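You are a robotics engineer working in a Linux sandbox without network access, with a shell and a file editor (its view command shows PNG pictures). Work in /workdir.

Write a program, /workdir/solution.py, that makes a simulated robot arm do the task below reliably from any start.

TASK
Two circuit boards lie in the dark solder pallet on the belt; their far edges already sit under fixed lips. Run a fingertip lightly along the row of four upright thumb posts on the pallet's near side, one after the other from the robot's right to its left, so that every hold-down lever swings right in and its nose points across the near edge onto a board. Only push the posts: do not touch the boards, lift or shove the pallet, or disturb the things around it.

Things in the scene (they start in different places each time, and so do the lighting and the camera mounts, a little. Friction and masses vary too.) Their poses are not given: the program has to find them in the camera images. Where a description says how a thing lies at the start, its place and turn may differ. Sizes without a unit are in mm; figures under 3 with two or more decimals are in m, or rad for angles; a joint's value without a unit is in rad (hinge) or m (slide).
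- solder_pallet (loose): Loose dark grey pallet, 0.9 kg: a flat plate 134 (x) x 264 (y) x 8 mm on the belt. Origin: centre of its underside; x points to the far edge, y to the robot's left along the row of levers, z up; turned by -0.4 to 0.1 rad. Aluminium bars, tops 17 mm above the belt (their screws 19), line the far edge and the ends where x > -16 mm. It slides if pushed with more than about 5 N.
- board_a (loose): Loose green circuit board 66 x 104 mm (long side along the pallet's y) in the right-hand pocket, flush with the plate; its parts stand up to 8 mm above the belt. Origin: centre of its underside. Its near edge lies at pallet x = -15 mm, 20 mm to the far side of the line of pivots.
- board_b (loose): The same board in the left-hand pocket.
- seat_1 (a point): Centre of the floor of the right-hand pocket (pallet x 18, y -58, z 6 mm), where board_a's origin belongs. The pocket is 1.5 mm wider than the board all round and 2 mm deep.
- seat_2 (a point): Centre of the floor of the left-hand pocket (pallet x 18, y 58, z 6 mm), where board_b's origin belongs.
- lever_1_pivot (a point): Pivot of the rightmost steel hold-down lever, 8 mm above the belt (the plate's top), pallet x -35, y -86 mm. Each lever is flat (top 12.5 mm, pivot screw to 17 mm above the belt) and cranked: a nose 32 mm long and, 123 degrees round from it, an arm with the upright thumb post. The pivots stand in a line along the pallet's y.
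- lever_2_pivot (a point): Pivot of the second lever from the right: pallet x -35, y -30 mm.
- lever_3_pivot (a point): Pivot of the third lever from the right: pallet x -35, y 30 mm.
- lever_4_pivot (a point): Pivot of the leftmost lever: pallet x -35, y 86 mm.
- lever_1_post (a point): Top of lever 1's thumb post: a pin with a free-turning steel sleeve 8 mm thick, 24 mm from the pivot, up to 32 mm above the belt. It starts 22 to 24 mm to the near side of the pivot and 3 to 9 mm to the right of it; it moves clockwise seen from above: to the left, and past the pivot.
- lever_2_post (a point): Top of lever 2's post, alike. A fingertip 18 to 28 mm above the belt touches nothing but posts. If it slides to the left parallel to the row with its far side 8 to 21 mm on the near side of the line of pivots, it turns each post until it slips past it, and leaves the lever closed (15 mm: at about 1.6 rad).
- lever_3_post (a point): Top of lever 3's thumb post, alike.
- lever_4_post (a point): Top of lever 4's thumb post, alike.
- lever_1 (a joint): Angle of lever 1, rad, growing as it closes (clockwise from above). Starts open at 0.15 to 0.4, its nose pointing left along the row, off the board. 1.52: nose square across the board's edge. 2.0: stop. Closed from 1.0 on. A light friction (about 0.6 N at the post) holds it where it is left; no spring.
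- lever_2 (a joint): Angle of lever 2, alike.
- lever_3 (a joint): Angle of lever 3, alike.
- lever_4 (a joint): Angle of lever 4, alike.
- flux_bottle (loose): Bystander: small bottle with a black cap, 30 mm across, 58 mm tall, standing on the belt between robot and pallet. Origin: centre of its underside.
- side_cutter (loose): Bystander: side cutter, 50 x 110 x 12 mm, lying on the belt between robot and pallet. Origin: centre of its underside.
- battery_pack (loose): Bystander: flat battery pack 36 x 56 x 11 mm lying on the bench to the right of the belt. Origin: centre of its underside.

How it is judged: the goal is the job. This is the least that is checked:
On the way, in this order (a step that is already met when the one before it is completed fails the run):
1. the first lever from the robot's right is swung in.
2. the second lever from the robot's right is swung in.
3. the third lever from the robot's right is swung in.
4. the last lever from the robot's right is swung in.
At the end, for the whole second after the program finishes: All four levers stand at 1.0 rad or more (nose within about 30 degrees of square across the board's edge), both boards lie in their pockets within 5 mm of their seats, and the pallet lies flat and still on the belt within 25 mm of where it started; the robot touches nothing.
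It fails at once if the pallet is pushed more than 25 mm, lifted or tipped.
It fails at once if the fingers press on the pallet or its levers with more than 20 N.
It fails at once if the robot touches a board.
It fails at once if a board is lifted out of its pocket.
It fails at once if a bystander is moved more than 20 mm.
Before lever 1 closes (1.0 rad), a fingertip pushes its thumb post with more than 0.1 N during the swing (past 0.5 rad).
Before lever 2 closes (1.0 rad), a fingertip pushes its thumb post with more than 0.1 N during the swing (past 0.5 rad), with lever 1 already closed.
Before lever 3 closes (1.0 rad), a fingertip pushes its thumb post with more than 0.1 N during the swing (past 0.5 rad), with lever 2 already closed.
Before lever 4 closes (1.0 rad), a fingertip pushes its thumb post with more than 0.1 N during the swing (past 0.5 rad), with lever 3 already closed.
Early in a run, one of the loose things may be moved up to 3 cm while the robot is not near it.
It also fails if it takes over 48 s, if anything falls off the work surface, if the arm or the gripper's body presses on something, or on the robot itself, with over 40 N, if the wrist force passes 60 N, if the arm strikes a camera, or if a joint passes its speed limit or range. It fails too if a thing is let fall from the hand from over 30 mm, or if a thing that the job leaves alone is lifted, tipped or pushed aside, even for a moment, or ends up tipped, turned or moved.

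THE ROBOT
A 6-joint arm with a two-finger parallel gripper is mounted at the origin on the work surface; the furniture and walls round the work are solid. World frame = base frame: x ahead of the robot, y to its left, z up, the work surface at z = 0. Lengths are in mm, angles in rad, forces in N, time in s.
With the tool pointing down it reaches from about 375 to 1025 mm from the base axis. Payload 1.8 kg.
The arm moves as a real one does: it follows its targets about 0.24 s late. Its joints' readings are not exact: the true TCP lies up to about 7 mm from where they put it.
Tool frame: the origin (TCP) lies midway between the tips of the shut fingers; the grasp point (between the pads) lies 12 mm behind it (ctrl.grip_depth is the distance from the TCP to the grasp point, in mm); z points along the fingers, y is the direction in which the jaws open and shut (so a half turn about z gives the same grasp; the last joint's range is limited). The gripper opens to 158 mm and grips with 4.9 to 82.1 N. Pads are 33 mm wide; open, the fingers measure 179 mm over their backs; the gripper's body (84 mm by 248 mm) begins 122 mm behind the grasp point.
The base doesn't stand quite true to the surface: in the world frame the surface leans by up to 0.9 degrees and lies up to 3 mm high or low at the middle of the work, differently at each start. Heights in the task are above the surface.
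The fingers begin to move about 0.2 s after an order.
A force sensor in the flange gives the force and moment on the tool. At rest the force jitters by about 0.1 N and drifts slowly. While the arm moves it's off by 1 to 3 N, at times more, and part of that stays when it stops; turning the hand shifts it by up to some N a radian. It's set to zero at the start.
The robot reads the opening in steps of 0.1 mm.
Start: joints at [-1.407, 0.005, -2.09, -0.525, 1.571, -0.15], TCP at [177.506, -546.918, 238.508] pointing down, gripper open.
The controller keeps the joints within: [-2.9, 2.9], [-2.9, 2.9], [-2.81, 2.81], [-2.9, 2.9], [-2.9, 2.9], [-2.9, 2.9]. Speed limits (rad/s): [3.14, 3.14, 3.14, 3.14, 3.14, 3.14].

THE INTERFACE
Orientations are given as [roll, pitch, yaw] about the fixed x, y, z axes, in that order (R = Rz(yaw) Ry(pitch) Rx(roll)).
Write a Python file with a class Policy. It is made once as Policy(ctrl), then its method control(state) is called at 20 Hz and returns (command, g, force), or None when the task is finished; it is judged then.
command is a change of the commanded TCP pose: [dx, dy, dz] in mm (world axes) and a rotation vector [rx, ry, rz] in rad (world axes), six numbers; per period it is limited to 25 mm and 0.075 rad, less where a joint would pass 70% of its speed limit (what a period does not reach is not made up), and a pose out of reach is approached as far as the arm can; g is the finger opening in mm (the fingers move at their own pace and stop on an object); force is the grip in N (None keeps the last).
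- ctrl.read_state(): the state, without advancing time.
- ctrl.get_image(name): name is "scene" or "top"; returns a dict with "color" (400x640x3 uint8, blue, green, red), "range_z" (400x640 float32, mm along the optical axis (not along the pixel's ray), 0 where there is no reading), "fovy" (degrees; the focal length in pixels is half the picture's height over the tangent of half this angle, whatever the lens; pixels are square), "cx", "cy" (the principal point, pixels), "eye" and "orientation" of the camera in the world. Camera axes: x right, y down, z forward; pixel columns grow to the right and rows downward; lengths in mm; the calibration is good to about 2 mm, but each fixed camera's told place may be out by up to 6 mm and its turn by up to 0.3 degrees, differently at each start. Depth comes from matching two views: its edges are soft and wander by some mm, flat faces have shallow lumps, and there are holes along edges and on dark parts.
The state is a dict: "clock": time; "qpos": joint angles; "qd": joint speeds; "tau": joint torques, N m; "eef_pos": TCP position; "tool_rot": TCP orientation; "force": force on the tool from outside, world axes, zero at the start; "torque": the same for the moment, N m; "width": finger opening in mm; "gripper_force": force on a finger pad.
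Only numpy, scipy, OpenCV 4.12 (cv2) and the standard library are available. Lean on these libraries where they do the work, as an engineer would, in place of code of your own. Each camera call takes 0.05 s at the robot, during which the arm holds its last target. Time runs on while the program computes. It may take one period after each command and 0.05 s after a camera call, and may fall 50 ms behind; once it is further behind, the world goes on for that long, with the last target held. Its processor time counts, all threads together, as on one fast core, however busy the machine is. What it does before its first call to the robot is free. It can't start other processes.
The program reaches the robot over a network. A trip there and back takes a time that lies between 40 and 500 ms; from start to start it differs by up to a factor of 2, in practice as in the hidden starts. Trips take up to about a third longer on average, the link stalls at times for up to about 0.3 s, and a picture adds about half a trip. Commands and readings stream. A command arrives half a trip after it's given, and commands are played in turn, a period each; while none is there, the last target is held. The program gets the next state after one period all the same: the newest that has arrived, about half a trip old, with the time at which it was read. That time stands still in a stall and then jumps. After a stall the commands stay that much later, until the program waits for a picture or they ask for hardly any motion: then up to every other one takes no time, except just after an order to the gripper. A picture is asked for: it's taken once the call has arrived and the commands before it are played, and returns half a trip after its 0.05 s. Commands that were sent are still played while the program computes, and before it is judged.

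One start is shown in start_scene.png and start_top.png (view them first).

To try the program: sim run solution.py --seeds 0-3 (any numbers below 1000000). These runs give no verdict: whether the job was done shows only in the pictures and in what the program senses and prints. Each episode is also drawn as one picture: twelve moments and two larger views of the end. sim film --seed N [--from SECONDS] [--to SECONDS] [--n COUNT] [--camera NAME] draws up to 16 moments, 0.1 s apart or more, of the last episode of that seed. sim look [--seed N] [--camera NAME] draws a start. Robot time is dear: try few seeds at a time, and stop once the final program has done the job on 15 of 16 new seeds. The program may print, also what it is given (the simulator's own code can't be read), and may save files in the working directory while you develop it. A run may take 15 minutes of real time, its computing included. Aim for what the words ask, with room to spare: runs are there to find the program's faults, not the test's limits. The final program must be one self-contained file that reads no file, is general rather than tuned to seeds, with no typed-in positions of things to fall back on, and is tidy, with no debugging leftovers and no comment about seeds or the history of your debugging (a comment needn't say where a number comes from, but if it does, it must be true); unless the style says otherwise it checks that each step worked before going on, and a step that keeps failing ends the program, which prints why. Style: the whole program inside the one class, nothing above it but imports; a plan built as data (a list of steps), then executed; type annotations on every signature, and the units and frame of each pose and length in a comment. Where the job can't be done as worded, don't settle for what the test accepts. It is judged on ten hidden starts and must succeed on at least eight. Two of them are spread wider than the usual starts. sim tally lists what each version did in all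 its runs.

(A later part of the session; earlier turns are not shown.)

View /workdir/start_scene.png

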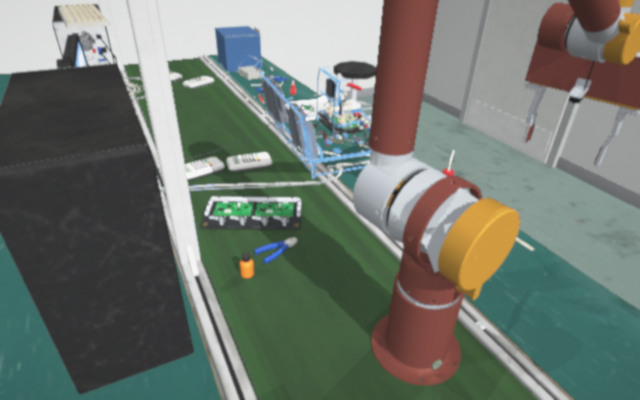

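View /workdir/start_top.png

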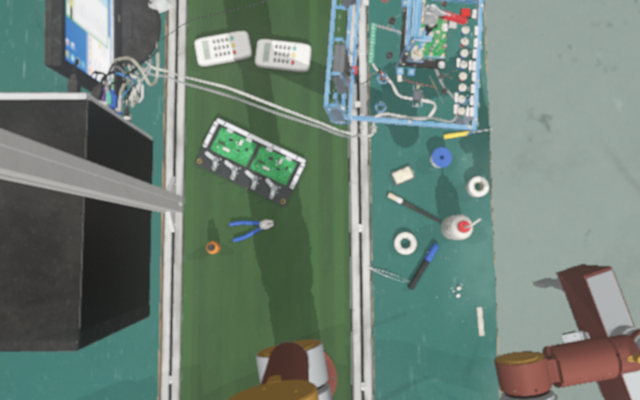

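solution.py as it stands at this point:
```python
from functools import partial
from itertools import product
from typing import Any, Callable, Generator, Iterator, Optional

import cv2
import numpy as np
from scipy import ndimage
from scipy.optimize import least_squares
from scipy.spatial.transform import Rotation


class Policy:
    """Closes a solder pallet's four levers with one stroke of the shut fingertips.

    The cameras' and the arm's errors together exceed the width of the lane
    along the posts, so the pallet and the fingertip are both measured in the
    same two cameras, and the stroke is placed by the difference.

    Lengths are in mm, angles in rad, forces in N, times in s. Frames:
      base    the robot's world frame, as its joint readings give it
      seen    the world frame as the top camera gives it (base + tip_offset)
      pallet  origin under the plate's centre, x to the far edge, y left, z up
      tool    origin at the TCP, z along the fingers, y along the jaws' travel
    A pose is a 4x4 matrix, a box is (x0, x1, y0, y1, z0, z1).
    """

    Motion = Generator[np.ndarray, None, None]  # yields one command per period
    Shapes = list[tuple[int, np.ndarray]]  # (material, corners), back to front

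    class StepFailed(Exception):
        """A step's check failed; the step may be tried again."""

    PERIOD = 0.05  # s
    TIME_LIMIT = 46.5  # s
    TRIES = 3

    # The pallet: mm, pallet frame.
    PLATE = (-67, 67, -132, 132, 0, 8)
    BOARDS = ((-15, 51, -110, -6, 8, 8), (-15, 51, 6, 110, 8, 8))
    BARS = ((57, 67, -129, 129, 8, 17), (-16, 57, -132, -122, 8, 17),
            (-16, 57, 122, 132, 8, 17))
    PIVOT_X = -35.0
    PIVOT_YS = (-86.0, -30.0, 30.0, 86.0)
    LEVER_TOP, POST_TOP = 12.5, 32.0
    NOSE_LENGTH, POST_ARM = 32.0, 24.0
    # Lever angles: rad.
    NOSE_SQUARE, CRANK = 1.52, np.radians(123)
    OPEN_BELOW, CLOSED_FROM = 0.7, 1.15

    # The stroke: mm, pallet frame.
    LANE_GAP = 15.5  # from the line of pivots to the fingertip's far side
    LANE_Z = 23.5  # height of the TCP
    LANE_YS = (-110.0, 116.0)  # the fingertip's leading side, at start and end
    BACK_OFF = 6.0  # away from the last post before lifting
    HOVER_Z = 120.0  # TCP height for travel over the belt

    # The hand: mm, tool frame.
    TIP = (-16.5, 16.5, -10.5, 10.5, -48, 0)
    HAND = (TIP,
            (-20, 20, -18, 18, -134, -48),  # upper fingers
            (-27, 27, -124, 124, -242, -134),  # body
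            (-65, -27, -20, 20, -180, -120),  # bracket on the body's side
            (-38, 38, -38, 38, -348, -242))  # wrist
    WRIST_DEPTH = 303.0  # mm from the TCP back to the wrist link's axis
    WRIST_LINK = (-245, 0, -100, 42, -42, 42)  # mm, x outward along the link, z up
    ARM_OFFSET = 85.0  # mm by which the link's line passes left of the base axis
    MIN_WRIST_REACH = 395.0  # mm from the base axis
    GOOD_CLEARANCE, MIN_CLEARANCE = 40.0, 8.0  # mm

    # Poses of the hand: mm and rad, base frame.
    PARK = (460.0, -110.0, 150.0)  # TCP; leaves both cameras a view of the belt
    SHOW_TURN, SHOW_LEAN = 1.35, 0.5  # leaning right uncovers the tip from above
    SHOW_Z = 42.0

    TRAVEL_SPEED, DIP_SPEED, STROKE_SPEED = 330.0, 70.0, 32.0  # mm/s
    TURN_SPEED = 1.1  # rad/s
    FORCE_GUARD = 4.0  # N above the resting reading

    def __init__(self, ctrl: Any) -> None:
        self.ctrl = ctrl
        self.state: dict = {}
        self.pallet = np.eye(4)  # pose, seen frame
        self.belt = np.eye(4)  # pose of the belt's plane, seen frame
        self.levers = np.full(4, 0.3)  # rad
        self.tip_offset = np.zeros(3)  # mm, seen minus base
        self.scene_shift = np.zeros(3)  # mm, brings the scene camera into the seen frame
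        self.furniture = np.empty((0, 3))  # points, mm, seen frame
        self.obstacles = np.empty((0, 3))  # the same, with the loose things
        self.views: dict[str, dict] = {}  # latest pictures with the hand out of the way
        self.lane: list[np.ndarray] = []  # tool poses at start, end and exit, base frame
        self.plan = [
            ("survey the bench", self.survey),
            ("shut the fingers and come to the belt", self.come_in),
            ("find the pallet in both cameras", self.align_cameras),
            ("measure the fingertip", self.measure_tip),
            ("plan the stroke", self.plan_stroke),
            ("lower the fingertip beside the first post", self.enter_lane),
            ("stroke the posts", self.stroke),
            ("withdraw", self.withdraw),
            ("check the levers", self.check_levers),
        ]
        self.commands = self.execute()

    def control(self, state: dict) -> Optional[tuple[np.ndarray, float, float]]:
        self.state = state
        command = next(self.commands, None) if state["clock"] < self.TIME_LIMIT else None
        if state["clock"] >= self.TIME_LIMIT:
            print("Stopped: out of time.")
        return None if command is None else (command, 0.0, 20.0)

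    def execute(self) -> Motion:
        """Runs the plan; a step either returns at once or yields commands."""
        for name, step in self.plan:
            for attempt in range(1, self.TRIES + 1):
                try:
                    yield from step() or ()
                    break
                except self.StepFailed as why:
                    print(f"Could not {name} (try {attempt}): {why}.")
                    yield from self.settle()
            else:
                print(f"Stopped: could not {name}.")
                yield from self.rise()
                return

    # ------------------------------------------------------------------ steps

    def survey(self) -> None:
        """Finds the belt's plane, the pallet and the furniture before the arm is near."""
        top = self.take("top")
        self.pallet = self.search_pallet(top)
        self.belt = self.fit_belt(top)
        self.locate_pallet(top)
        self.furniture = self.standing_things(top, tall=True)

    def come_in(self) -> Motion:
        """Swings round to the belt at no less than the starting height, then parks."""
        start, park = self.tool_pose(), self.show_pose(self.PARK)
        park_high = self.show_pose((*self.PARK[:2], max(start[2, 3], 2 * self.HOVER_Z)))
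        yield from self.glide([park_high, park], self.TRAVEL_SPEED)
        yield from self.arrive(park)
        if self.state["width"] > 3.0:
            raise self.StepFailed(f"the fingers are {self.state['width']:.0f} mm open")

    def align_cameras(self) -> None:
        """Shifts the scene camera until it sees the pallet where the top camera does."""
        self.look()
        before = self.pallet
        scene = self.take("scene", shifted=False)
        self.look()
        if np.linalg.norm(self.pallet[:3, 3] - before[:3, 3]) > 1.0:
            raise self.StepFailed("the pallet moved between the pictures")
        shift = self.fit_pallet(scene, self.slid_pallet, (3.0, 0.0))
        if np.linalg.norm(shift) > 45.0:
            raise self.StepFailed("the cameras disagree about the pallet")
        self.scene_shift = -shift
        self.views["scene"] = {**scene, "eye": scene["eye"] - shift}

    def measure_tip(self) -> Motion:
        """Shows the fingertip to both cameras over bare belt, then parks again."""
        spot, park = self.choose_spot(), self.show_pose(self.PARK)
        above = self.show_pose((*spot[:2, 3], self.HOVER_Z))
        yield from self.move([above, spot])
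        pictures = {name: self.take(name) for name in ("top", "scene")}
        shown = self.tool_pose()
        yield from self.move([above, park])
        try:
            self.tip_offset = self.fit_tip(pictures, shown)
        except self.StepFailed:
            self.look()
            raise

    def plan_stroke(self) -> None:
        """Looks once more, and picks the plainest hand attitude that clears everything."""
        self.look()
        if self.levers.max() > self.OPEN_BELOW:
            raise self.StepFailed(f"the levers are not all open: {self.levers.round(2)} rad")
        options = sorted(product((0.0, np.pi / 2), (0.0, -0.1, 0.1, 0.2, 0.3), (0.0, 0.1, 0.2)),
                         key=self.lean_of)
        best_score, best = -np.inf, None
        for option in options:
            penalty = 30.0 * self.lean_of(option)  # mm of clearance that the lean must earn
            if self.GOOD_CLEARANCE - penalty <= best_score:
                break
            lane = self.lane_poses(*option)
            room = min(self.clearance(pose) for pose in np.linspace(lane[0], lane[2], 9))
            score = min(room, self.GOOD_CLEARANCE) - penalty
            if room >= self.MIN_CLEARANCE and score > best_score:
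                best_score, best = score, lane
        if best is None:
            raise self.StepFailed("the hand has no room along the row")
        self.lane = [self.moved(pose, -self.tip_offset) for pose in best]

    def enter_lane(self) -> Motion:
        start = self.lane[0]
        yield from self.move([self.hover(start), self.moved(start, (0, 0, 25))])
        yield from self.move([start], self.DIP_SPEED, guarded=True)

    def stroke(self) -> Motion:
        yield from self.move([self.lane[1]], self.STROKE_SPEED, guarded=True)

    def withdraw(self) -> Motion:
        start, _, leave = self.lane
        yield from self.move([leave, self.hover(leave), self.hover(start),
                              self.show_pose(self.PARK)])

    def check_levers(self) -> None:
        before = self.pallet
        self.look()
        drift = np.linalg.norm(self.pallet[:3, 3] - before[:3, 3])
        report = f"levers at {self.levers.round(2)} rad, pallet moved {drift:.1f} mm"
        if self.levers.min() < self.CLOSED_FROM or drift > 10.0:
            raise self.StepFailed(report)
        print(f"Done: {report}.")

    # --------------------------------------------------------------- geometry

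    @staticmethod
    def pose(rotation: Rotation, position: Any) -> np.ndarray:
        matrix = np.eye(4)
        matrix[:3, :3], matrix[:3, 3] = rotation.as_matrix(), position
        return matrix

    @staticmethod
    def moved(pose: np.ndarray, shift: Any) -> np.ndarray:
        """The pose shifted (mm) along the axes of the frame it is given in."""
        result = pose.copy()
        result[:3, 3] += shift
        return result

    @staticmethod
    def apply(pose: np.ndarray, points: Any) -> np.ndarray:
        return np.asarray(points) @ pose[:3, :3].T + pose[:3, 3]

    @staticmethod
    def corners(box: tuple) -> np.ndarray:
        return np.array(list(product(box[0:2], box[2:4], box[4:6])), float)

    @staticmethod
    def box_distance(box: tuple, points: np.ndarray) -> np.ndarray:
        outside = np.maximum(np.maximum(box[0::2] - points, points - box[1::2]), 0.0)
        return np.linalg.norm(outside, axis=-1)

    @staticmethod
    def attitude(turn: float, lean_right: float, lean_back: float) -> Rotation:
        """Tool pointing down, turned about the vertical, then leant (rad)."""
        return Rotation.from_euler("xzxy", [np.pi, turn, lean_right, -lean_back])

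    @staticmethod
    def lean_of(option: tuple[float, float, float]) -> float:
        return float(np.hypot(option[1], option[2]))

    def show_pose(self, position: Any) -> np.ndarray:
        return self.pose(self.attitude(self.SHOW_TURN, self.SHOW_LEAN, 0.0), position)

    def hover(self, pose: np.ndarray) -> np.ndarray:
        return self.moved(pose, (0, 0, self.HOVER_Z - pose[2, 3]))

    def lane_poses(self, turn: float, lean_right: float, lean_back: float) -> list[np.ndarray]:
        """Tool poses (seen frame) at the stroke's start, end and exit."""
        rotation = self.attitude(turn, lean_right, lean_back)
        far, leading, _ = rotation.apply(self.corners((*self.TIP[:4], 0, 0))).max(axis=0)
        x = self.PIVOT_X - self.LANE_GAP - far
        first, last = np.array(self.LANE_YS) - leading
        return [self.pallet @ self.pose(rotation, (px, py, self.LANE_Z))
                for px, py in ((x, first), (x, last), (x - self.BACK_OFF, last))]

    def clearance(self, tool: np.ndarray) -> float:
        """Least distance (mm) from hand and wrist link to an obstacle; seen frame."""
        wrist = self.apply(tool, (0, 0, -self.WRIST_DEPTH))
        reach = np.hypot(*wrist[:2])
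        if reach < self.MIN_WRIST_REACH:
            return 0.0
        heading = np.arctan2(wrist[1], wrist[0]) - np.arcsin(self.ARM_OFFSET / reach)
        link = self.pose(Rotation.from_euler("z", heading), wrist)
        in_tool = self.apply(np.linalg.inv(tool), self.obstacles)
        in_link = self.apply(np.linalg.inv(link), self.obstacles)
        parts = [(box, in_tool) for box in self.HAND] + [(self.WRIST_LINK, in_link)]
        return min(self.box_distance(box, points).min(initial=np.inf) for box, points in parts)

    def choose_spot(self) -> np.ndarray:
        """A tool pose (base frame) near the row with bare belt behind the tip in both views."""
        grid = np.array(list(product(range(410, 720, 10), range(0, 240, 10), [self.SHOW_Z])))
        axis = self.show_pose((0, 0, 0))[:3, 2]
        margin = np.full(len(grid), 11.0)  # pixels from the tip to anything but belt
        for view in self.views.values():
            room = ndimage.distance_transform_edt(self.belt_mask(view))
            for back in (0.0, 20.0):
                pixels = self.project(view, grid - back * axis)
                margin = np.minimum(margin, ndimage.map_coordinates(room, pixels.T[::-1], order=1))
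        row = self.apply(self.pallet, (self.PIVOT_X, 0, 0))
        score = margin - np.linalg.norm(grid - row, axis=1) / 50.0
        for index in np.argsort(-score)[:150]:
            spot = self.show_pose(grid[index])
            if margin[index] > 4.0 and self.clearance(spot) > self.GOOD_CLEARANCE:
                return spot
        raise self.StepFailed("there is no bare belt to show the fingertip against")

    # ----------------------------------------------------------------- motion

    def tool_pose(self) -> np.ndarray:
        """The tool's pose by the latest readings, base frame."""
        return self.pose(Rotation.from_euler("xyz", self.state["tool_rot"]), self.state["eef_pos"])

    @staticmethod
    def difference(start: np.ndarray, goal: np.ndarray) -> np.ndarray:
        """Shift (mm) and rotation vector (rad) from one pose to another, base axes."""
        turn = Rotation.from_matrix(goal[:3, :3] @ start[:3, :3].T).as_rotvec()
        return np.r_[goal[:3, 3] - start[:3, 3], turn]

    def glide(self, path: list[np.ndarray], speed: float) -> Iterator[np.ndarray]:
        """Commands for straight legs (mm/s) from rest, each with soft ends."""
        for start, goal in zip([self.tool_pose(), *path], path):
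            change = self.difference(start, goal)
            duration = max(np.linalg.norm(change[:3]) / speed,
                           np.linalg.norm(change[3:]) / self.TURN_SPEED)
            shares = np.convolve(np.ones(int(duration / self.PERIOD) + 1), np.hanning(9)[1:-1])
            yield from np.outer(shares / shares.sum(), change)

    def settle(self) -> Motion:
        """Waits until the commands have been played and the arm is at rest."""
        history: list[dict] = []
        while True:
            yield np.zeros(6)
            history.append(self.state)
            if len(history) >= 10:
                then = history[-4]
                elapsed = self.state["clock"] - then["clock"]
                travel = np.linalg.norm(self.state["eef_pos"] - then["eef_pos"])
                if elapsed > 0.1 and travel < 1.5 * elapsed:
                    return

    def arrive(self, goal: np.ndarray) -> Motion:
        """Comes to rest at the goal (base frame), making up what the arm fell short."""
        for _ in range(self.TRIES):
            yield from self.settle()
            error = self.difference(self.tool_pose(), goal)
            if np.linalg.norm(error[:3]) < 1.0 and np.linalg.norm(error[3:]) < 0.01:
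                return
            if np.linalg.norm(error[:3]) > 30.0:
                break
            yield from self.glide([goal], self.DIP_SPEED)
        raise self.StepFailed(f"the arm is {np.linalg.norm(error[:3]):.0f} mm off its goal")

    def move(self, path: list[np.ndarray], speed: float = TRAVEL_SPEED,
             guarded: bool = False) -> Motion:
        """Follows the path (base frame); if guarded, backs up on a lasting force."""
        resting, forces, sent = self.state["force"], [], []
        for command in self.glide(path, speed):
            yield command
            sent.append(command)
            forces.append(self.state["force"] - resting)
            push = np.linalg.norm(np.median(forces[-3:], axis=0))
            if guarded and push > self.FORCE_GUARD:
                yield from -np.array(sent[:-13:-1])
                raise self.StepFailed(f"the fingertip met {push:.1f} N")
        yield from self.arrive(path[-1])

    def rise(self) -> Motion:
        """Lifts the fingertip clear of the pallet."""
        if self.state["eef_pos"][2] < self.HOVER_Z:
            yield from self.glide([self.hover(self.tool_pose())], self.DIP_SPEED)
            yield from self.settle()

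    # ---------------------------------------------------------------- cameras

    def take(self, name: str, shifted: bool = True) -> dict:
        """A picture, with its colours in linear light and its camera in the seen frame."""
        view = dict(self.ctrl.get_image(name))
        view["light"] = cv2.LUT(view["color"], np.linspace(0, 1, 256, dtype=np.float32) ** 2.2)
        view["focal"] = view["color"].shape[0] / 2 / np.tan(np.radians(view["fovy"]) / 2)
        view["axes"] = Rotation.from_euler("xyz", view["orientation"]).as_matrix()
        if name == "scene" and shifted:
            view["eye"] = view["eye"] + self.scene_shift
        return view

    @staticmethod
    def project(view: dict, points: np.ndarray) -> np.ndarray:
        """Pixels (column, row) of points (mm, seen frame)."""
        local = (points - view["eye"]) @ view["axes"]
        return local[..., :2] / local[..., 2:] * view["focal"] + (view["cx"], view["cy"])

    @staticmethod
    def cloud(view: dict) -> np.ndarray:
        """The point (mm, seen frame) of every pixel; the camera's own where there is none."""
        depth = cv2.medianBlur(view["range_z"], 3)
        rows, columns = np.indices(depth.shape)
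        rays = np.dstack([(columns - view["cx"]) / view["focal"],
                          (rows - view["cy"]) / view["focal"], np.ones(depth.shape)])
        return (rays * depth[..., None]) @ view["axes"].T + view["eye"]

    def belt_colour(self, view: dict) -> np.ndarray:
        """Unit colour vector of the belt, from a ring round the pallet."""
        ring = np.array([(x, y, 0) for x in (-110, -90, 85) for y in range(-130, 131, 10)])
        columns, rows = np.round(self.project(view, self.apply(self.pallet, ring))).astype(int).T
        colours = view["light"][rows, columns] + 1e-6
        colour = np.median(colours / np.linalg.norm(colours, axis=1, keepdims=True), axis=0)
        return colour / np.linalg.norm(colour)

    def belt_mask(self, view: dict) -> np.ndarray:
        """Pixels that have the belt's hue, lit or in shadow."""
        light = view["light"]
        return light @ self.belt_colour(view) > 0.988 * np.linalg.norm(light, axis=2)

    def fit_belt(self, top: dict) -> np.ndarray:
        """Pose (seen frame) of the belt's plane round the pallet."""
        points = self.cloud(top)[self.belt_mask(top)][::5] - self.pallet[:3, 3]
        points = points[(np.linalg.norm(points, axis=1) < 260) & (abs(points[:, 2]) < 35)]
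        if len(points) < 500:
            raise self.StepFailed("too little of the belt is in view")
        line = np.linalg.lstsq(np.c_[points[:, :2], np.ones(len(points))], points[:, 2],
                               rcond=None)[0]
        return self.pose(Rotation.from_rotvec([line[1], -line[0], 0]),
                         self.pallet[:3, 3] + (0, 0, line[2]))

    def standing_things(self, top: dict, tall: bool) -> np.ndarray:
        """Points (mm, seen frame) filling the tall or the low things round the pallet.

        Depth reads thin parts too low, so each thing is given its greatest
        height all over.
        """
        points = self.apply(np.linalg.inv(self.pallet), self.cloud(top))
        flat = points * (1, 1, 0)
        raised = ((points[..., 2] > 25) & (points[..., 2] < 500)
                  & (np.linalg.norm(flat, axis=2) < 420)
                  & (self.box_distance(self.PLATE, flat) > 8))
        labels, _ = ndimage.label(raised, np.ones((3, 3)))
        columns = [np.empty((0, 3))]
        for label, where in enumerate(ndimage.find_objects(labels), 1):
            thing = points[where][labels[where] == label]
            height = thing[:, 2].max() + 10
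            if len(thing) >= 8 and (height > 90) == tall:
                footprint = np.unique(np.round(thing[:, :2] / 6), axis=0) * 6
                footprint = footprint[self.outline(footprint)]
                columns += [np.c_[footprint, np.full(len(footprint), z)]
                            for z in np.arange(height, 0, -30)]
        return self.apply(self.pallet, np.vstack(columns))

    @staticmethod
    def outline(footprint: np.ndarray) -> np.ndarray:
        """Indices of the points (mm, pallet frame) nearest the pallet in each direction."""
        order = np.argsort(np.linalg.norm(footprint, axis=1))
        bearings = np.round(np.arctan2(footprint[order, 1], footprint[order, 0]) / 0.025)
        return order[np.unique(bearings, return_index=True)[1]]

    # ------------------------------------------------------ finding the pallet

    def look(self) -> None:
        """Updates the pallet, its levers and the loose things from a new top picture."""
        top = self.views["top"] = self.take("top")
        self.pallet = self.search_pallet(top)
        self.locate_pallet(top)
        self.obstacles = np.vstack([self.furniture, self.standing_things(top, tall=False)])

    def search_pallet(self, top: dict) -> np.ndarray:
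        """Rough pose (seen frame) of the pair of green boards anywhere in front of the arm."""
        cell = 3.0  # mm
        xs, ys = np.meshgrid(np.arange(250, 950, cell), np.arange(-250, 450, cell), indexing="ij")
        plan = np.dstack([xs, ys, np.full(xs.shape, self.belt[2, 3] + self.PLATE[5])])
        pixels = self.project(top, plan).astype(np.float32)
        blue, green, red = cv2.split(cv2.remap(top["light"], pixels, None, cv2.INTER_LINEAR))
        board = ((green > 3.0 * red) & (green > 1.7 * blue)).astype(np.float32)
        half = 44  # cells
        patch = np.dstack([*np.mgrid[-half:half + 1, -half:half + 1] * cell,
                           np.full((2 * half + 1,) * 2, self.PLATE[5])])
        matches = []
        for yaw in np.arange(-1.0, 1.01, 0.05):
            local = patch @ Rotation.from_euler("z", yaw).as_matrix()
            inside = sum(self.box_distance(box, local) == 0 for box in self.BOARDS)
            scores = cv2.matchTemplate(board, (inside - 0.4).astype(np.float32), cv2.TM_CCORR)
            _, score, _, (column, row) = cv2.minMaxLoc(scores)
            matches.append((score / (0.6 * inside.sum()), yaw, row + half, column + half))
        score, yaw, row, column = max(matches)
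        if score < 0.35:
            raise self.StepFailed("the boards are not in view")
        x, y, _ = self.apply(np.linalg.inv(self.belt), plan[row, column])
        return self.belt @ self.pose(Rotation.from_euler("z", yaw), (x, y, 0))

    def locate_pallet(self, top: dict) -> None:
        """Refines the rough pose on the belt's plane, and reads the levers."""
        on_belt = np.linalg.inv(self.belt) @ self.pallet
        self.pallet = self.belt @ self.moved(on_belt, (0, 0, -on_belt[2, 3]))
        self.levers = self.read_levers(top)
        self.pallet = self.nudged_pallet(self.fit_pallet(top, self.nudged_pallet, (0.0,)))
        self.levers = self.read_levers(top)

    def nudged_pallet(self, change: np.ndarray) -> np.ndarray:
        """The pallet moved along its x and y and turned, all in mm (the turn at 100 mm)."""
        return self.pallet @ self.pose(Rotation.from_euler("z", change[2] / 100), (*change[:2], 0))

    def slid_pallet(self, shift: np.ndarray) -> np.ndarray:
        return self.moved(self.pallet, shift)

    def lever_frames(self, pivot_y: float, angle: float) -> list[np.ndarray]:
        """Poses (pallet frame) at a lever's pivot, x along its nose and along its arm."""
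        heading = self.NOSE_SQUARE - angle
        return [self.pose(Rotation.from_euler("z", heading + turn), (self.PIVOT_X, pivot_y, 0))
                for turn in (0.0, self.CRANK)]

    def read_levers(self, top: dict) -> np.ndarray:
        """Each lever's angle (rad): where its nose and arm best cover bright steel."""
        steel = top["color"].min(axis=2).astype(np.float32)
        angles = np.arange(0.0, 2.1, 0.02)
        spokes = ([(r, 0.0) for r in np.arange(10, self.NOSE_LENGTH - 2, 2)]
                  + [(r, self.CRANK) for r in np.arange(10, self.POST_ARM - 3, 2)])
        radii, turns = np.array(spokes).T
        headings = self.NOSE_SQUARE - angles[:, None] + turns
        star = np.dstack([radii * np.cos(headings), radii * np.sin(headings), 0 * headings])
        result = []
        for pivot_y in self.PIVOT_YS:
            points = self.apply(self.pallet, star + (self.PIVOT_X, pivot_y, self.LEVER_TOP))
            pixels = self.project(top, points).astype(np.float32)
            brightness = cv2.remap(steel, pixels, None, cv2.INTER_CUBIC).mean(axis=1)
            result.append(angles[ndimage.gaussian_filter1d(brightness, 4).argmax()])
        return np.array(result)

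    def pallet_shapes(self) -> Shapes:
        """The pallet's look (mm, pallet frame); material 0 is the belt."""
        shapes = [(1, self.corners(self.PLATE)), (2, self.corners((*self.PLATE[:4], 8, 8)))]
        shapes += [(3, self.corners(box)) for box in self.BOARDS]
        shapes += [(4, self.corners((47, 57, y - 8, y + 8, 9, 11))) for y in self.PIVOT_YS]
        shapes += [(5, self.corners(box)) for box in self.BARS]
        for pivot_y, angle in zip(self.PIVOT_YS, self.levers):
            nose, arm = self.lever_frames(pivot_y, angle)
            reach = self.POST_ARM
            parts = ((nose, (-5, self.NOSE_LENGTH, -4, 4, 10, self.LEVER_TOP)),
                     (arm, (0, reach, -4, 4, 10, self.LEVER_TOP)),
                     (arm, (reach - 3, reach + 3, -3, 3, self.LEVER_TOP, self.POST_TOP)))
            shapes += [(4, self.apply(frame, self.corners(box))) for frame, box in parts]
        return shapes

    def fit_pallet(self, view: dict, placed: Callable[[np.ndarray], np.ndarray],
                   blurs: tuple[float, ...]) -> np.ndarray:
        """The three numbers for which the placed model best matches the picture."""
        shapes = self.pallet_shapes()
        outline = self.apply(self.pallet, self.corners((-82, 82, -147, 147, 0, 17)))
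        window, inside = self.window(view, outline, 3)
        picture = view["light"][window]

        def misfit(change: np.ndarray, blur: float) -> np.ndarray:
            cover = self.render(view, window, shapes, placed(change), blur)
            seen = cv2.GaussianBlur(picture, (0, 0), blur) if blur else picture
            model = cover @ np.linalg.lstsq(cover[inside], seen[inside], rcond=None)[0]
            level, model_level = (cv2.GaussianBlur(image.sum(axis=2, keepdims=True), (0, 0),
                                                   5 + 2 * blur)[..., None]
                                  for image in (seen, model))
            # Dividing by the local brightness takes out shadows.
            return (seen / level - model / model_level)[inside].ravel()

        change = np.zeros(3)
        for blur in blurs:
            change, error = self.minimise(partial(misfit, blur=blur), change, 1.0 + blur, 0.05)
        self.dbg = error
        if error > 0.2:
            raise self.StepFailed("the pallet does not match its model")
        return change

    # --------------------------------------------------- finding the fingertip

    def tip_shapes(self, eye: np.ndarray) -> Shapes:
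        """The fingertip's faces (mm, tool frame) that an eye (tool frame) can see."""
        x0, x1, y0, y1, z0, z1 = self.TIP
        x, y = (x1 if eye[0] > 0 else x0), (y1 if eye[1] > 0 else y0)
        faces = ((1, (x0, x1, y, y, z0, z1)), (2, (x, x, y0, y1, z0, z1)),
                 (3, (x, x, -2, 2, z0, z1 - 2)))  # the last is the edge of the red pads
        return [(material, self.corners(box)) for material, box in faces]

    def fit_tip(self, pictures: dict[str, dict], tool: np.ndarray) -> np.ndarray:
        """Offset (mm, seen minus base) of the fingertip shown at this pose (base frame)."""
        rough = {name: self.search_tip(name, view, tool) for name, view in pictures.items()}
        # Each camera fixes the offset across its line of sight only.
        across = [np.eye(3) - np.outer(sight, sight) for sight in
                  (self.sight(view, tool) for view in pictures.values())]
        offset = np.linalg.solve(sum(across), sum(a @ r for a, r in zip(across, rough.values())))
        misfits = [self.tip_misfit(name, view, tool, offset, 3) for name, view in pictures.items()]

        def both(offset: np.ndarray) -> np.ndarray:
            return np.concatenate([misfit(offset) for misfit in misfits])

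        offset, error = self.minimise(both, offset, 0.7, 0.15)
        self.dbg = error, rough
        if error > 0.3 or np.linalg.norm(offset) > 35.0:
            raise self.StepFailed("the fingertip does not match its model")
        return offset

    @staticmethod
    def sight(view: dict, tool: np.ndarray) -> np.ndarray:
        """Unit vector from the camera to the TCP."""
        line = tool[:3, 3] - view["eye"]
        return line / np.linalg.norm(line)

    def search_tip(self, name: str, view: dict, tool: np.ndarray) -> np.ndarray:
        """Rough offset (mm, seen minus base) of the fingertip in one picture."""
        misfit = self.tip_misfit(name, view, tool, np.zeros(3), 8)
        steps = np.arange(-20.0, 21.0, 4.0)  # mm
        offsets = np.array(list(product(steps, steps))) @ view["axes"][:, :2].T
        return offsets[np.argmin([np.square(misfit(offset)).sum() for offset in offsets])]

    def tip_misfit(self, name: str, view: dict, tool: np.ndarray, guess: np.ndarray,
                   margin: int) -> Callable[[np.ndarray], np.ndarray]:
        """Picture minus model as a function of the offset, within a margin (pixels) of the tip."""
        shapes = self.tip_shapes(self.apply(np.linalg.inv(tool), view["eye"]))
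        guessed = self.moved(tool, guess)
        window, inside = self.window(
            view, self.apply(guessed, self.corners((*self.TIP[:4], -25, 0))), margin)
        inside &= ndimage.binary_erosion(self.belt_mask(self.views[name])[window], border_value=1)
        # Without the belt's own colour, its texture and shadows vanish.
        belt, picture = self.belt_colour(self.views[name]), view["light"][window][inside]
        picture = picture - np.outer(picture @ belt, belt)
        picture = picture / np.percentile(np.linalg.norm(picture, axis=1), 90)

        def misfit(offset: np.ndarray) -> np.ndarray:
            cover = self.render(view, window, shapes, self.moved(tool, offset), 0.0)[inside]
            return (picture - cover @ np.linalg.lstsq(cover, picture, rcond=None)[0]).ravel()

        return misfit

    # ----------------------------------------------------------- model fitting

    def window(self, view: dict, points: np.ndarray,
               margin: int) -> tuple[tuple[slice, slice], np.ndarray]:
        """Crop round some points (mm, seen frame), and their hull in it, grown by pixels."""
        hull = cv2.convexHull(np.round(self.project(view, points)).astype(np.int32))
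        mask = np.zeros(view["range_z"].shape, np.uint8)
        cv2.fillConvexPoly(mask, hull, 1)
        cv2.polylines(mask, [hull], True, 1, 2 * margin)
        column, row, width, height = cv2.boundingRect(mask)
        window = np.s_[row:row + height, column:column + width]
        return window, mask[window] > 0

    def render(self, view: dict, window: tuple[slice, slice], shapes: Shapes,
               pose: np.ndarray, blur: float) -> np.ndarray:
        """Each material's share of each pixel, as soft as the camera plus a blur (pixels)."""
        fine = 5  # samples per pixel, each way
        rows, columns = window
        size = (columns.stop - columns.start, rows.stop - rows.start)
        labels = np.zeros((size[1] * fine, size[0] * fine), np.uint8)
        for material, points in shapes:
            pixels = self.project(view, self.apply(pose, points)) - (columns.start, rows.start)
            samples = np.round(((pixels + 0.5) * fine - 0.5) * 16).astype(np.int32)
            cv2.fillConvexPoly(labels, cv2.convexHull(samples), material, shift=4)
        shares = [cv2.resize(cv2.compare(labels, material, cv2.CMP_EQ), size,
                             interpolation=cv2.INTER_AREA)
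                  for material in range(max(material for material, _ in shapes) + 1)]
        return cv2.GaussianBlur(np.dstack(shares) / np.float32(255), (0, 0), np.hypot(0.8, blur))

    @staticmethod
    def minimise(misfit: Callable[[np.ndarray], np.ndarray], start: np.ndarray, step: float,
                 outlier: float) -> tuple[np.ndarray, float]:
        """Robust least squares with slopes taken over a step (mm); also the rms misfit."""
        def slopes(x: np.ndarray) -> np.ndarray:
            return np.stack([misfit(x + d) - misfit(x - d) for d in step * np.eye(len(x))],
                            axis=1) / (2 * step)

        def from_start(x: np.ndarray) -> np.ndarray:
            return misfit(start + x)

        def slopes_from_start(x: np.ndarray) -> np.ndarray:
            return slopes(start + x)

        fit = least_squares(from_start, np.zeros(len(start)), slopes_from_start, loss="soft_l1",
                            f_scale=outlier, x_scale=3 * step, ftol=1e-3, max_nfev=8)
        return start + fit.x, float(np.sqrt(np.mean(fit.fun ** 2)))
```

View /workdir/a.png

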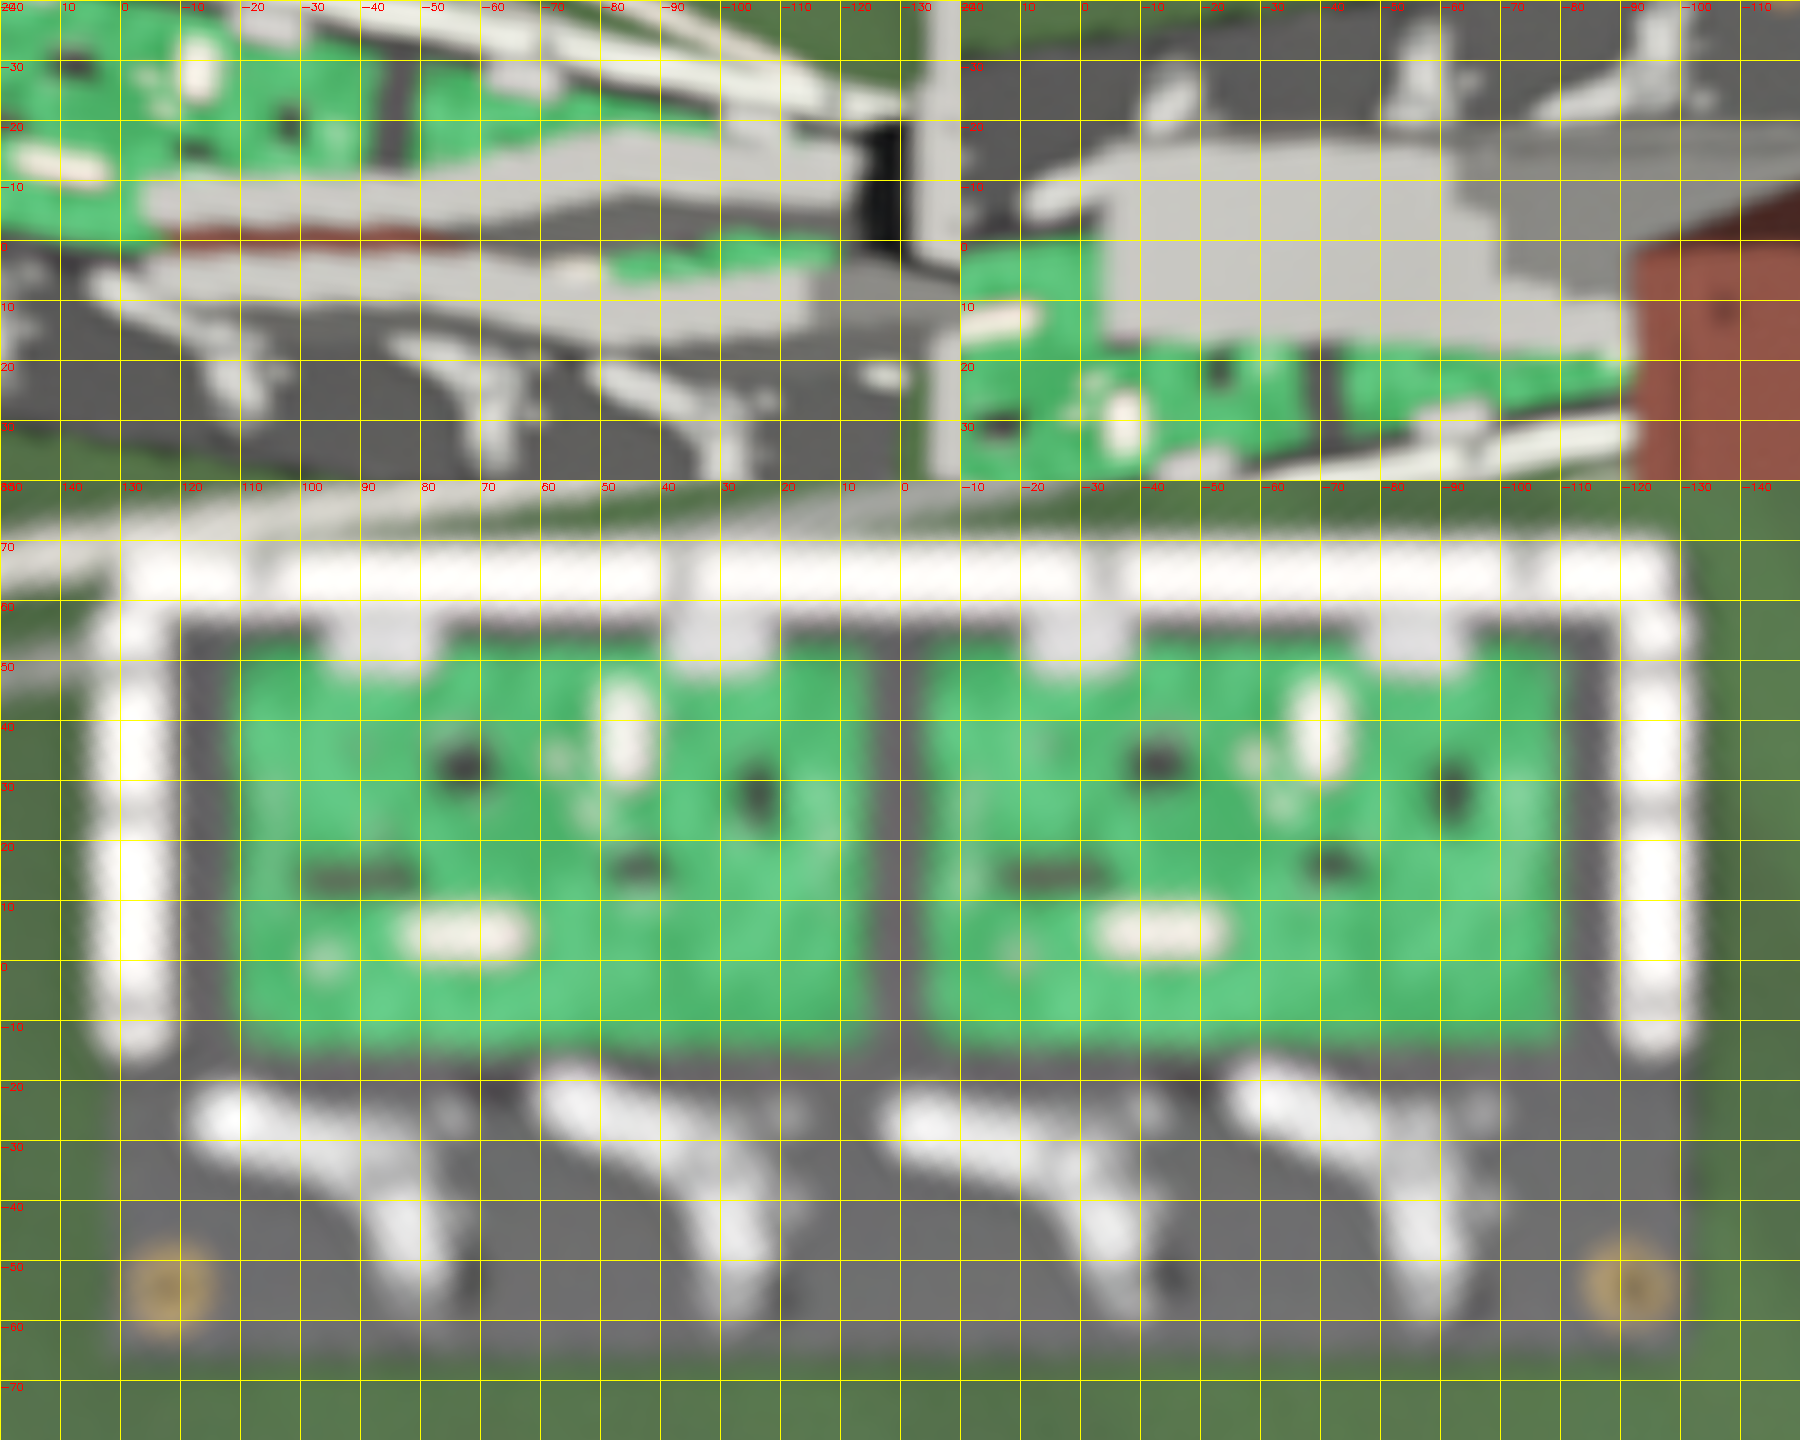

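```bash
cd /workdir; sed -i 's/self.box_distance(box, local) == 0 for/self.box_distance(box, local) < 0.1 for/' solution.py; OMP_NUM_THREADS=1 python3 off.py
```

View /workdir/a.png

```text
[621.17 125.77  -1.8    0.     0.   -10.24] [0.22 0.34 0.22 0.28] 0.09788892418146133 1808 1.7489822619999997
[621.13 125.8   -1.82   0.04   1.26 -10.26] [0.22 0.34 0.22 0.26] [-2.52  4.56 -0.74] 0.09622412919998169 1986 4.348756022
Traceback (most recent call last):
  File "/workdir/off.py", line 23, in <module>
    s=p.choose_spot();t3=time.process_time();p.plan_stroke();print(s[:3,3],t3-t2,time.process_time()-t3,pp(np.linalg.inv(p.pallet)@p.lane[0]),[round(p.clearance(l)) for l in p.lane])
  File "/workdir/solution.py", line 284, in choose_spot
    axis = self.show_pose((0, 0, 0))[:3, 2]
           ~~~~~~~~~~~~~~^^^^^^^^^^^
  File "/workdir/solution.py", line 254, in show_pose
    return self.pose(self.attitude(self.SHOW_TURN, self.SHOW_LEAN, 0.0), position)
                     ~~~~~~~~~~~~~^^^^^^^^^^^^^^^^^^^^^^^^^^^^^^^^^^^^^
  File "/workdir/solution.py", line 247, in attitude
    return Rotation.from_euler("xzxy", [np.pi, turn, lean_right, -lean_back])
           ~~~~~~~~~~~~~~~~~~~^^^^^^^^^^^^^^^^^^^^^^^^^^^^^^^^^^^^^^^^^^^^^^^
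  File "scipy/spatial/transform/_rotation.pyx", line 1413, in scipy.spatial.transform._rotation.Rotation.from_euler
ValueError: Expected axis specification to be a non-empty string of upto 3 characters, got xzxy
```

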